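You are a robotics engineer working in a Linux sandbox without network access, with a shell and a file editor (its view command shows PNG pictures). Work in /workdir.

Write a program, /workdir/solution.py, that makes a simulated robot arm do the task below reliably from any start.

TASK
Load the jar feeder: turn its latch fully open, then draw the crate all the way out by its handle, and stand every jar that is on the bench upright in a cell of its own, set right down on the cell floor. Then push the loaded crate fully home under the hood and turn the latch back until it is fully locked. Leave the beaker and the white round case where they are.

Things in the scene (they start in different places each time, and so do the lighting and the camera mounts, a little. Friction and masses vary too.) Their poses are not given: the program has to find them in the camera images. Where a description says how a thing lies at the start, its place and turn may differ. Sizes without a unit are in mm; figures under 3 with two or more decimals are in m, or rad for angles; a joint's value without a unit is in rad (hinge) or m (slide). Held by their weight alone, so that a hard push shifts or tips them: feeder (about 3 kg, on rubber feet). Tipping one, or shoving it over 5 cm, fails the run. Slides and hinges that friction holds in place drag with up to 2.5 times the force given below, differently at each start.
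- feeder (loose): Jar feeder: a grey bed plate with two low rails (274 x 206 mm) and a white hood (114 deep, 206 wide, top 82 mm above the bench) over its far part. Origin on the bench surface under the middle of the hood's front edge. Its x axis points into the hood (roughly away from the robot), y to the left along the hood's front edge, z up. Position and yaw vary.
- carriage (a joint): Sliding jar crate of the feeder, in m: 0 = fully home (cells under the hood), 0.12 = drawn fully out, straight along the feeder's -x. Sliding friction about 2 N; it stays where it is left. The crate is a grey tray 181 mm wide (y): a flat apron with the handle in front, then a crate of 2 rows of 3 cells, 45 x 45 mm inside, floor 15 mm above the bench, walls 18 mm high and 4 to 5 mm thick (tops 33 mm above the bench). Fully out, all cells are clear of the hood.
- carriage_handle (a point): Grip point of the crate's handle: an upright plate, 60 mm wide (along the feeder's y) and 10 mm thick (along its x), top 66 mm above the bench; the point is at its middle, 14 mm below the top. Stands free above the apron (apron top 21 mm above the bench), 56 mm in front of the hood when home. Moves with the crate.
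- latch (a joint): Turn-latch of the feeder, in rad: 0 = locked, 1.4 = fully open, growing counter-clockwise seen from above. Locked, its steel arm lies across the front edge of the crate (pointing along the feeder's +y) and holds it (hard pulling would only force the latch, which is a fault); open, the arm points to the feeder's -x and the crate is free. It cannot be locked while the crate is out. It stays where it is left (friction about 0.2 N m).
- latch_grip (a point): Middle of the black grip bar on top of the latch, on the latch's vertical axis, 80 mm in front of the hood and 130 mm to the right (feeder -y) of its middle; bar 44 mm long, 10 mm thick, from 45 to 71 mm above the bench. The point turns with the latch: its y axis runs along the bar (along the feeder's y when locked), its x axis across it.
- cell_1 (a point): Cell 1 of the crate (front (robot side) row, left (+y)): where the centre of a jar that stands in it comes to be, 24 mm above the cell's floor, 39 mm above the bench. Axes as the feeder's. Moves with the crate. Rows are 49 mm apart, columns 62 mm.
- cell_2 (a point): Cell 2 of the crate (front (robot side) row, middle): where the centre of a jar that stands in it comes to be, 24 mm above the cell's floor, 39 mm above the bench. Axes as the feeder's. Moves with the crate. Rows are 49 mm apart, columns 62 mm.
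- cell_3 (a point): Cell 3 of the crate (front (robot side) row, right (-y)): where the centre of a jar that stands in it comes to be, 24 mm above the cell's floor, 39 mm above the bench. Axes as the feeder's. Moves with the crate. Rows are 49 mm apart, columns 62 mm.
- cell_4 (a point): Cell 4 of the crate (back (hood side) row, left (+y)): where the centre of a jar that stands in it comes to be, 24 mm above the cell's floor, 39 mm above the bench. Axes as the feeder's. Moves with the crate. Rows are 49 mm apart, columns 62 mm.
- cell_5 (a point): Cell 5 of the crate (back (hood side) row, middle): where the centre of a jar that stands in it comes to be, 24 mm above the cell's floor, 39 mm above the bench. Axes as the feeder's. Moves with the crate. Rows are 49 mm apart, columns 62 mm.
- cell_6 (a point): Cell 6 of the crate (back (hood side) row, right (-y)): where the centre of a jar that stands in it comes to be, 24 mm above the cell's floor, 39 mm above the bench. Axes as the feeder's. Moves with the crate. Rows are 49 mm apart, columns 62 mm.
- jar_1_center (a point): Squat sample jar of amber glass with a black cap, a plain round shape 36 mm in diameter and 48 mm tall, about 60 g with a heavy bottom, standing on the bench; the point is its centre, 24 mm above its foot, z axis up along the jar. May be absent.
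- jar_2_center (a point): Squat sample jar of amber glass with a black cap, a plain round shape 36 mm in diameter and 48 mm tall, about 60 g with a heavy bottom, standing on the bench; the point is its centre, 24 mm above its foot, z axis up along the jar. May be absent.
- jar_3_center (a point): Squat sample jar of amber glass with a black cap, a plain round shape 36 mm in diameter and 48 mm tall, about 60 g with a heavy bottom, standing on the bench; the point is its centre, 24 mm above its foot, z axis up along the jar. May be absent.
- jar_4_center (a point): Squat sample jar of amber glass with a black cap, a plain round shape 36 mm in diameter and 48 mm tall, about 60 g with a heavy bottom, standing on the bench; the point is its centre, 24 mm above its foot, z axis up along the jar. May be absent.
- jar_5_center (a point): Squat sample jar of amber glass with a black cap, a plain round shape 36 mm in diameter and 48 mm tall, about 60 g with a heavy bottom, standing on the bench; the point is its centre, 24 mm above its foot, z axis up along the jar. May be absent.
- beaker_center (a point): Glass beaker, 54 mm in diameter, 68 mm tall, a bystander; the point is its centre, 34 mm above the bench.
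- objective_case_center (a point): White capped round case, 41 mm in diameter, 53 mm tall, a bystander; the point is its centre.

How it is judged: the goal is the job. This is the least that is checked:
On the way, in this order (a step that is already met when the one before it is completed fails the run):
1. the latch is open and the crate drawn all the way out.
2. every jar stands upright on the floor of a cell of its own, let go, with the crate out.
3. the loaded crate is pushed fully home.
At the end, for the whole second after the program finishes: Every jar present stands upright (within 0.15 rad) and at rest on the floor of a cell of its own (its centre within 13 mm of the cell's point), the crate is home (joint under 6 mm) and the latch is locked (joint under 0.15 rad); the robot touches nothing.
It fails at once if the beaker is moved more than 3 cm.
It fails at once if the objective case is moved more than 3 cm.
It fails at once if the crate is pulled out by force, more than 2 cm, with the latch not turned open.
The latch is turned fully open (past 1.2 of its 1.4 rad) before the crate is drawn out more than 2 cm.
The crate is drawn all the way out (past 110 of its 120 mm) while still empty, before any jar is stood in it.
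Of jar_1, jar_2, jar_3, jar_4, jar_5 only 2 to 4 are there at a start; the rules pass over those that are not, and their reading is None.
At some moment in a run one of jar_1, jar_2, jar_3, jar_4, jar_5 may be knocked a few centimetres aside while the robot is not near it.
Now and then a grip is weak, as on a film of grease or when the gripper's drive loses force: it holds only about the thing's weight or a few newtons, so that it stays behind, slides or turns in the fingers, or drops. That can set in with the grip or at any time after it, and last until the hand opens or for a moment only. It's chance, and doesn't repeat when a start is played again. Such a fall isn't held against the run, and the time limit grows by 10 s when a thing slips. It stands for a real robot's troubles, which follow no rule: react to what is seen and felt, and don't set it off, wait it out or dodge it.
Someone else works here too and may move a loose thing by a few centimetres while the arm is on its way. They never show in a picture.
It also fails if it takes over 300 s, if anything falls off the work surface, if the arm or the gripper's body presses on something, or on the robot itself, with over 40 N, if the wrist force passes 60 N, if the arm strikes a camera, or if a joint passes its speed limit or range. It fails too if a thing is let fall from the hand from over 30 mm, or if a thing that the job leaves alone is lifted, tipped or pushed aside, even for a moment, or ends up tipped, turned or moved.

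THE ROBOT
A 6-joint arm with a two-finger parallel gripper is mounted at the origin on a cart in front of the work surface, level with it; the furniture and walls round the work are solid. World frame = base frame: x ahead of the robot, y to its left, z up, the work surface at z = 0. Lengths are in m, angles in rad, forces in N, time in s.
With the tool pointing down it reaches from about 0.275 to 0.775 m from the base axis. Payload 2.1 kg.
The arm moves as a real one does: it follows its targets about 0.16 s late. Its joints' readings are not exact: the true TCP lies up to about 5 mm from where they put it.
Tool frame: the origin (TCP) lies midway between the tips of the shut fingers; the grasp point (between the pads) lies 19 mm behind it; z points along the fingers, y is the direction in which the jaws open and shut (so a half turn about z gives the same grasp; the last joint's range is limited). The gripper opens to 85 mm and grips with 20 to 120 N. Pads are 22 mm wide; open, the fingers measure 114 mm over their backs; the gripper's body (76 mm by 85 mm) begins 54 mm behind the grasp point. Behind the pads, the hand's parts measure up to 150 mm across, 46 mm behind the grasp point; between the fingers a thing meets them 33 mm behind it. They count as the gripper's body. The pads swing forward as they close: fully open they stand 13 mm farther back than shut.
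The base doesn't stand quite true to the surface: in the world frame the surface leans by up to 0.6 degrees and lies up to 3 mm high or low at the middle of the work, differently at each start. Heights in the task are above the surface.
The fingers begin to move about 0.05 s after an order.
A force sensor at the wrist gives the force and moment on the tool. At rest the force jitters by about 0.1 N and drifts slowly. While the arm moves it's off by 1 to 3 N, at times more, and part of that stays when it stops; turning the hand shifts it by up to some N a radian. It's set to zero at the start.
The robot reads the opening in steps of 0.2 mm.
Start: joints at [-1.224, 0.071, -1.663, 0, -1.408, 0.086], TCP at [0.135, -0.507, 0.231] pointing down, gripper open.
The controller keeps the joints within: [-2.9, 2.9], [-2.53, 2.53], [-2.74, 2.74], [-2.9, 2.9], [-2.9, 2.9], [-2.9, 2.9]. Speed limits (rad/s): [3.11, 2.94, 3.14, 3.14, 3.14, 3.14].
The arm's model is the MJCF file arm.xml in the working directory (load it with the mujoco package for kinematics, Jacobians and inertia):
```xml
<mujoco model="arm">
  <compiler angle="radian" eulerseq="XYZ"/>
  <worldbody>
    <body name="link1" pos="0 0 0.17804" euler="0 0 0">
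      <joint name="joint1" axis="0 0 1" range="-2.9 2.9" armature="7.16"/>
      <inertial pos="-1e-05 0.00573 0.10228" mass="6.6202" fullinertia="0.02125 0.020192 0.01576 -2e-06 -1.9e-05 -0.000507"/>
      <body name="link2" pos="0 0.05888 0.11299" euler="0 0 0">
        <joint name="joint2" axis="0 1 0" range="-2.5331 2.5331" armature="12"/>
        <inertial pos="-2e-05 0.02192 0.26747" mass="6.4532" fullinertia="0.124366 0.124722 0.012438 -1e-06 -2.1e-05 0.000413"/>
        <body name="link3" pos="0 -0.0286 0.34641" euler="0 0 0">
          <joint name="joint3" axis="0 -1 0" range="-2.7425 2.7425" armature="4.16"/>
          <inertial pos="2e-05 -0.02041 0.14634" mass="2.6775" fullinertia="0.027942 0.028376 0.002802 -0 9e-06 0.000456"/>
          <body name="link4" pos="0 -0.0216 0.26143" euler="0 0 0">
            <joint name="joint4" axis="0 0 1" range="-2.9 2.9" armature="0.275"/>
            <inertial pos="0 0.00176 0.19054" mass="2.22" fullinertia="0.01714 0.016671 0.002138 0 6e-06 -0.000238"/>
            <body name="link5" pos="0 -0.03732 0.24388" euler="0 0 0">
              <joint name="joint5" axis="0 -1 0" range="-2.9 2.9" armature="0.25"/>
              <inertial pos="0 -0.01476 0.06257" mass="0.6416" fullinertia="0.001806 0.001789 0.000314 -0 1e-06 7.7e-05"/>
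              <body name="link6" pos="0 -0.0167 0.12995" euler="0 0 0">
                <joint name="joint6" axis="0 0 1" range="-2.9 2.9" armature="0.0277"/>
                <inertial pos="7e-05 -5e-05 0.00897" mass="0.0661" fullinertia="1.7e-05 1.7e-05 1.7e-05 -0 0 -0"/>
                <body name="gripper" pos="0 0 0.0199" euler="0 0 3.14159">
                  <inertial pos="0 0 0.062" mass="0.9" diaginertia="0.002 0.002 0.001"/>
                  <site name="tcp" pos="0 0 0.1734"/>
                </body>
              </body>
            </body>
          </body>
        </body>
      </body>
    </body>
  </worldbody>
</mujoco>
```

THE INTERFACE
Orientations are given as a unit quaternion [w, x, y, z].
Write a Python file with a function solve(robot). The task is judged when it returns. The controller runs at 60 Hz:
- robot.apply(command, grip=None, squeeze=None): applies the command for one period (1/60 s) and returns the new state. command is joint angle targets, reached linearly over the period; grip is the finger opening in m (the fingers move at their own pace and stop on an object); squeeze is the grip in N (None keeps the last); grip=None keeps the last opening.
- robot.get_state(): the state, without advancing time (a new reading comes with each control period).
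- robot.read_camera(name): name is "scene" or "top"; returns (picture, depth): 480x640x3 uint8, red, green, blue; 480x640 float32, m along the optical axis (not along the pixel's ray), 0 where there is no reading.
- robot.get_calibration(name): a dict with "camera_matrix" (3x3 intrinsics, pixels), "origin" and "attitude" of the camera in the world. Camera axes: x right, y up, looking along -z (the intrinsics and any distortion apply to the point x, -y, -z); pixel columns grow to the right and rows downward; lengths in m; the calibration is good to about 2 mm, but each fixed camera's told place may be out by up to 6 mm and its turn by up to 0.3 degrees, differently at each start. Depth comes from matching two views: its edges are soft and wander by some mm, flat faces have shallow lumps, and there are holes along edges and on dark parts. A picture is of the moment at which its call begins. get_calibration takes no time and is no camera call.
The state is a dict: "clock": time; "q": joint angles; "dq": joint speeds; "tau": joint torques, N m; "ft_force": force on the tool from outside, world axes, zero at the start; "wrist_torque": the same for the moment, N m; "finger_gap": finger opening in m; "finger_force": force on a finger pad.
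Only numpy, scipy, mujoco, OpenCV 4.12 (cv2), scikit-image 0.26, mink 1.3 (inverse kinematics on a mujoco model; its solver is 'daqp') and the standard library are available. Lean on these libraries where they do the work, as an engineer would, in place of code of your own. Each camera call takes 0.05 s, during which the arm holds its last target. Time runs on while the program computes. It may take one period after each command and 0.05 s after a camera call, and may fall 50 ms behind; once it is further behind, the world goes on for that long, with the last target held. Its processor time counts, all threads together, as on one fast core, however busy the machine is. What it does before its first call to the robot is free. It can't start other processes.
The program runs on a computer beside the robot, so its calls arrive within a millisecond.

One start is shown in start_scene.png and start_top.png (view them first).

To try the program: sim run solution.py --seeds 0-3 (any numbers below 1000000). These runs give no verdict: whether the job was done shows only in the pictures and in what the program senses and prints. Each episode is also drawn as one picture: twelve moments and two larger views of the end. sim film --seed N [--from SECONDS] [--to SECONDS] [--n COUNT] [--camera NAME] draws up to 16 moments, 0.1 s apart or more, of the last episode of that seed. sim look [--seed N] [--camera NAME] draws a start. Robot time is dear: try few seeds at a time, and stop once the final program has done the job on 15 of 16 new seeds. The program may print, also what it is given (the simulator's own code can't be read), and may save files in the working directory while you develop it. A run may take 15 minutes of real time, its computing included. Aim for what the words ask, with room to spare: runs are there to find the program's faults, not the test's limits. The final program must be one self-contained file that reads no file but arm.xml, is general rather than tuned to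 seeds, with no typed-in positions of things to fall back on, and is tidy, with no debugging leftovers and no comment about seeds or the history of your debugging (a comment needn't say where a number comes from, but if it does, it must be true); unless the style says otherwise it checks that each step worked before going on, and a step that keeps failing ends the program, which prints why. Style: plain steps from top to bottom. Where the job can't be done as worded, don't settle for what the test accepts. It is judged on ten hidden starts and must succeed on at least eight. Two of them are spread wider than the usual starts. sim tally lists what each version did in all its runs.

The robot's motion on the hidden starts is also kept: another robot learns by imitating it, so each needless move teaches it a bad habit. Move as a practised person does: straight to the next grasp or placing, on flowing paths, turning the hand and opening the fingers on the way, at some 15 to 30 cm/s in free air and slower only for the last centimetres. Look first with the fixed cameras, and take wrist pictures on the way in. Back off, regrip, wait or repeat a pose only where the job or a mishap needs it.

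View /workdir/start_scene.png

View /workdir/start_top.png

```bash
cd /workdir; ls -la; sim --help; nproc; python -V
```

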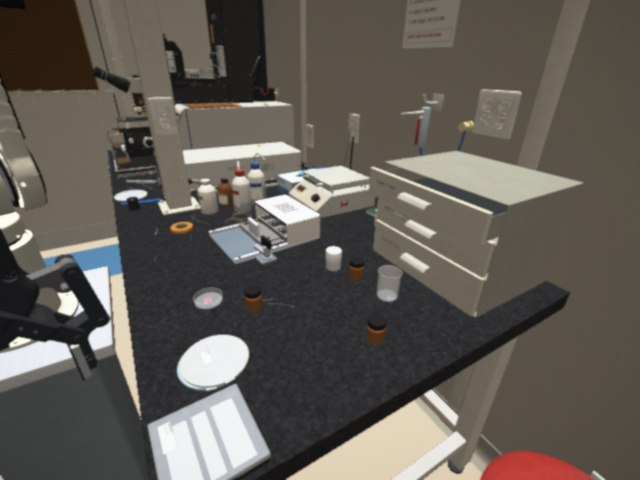

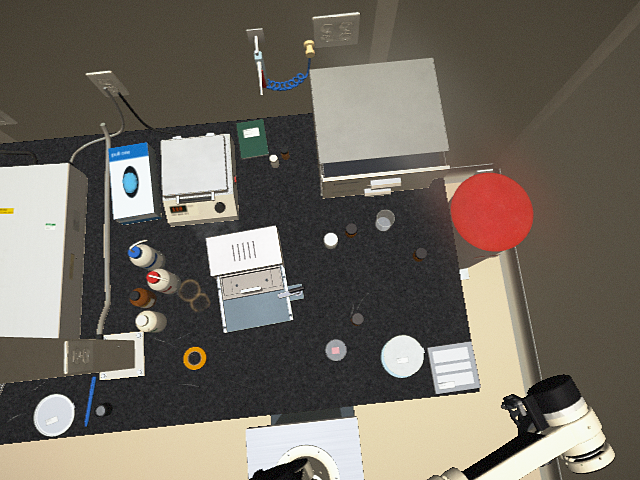

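```text
total 912
drwxr-xr-x  3 agent agent   4096 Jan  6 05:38 .
drwxr-xr-x 23 root  root    4096 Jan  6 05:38 ..
-rw-r--r--  1 agent agent   2074 Jan  1  1970 arm.xml
drwxr-xr-x  2 agent agent   4096 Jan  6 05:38 pics
-rw-r--r--  1 agent agent 376420 Jan  1  1970 start_scene.png
-rw-r--r--  1 agent agent 539660 Jan  1  1970 start_top.png
usage: sim [-h] {run,look,film,tally} ...

positional arguments:
  {run,look,film,tally}

options:
  -h, --help            show this help message and exit
4
Python 3.13.15
```

```bash
cd /workdir; for c in run look film tally; do sim $c --help; done; ls pics; cat arm.xml | head -5; pip list 2>/dev/null
```

```text
usage: sim run [-h] [--seeds SEEDS] [--film] program

positional arguments:
  program

options:
  -h, --help     show this help message and exit
  --seeds SEEDS
  --film
usage: sim look [-h] [--seed SEED] [--camera CAMERA]

options:
  -h, --help       show this help message and exit
  --seed SEED
  --camera CAMERA
usage: sim film [-h] [--seed SEED] [--from START] [--to STOP] [--n N]
                [--camera CAMERA]

options:
  -h, --help       show this help message and exit
  --seed SEED
  --from START
  --to STOP
  --n N
  --camera CAMERA
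usage: sim tally [-h] [program]

positional arguments:
  program

options:
  -h, --help  show this help message and exit
<mujoco model="arm">
  <compiler angle="radian" eulerseq="XYZ"/>
  <worldbody>
    <body name="link1" pos="0 0 0.17804" euler="0 0 0">
      <joint name="joint1" axis="0 0 1" range="-2.9 2.9" armature="7.16"/>
```

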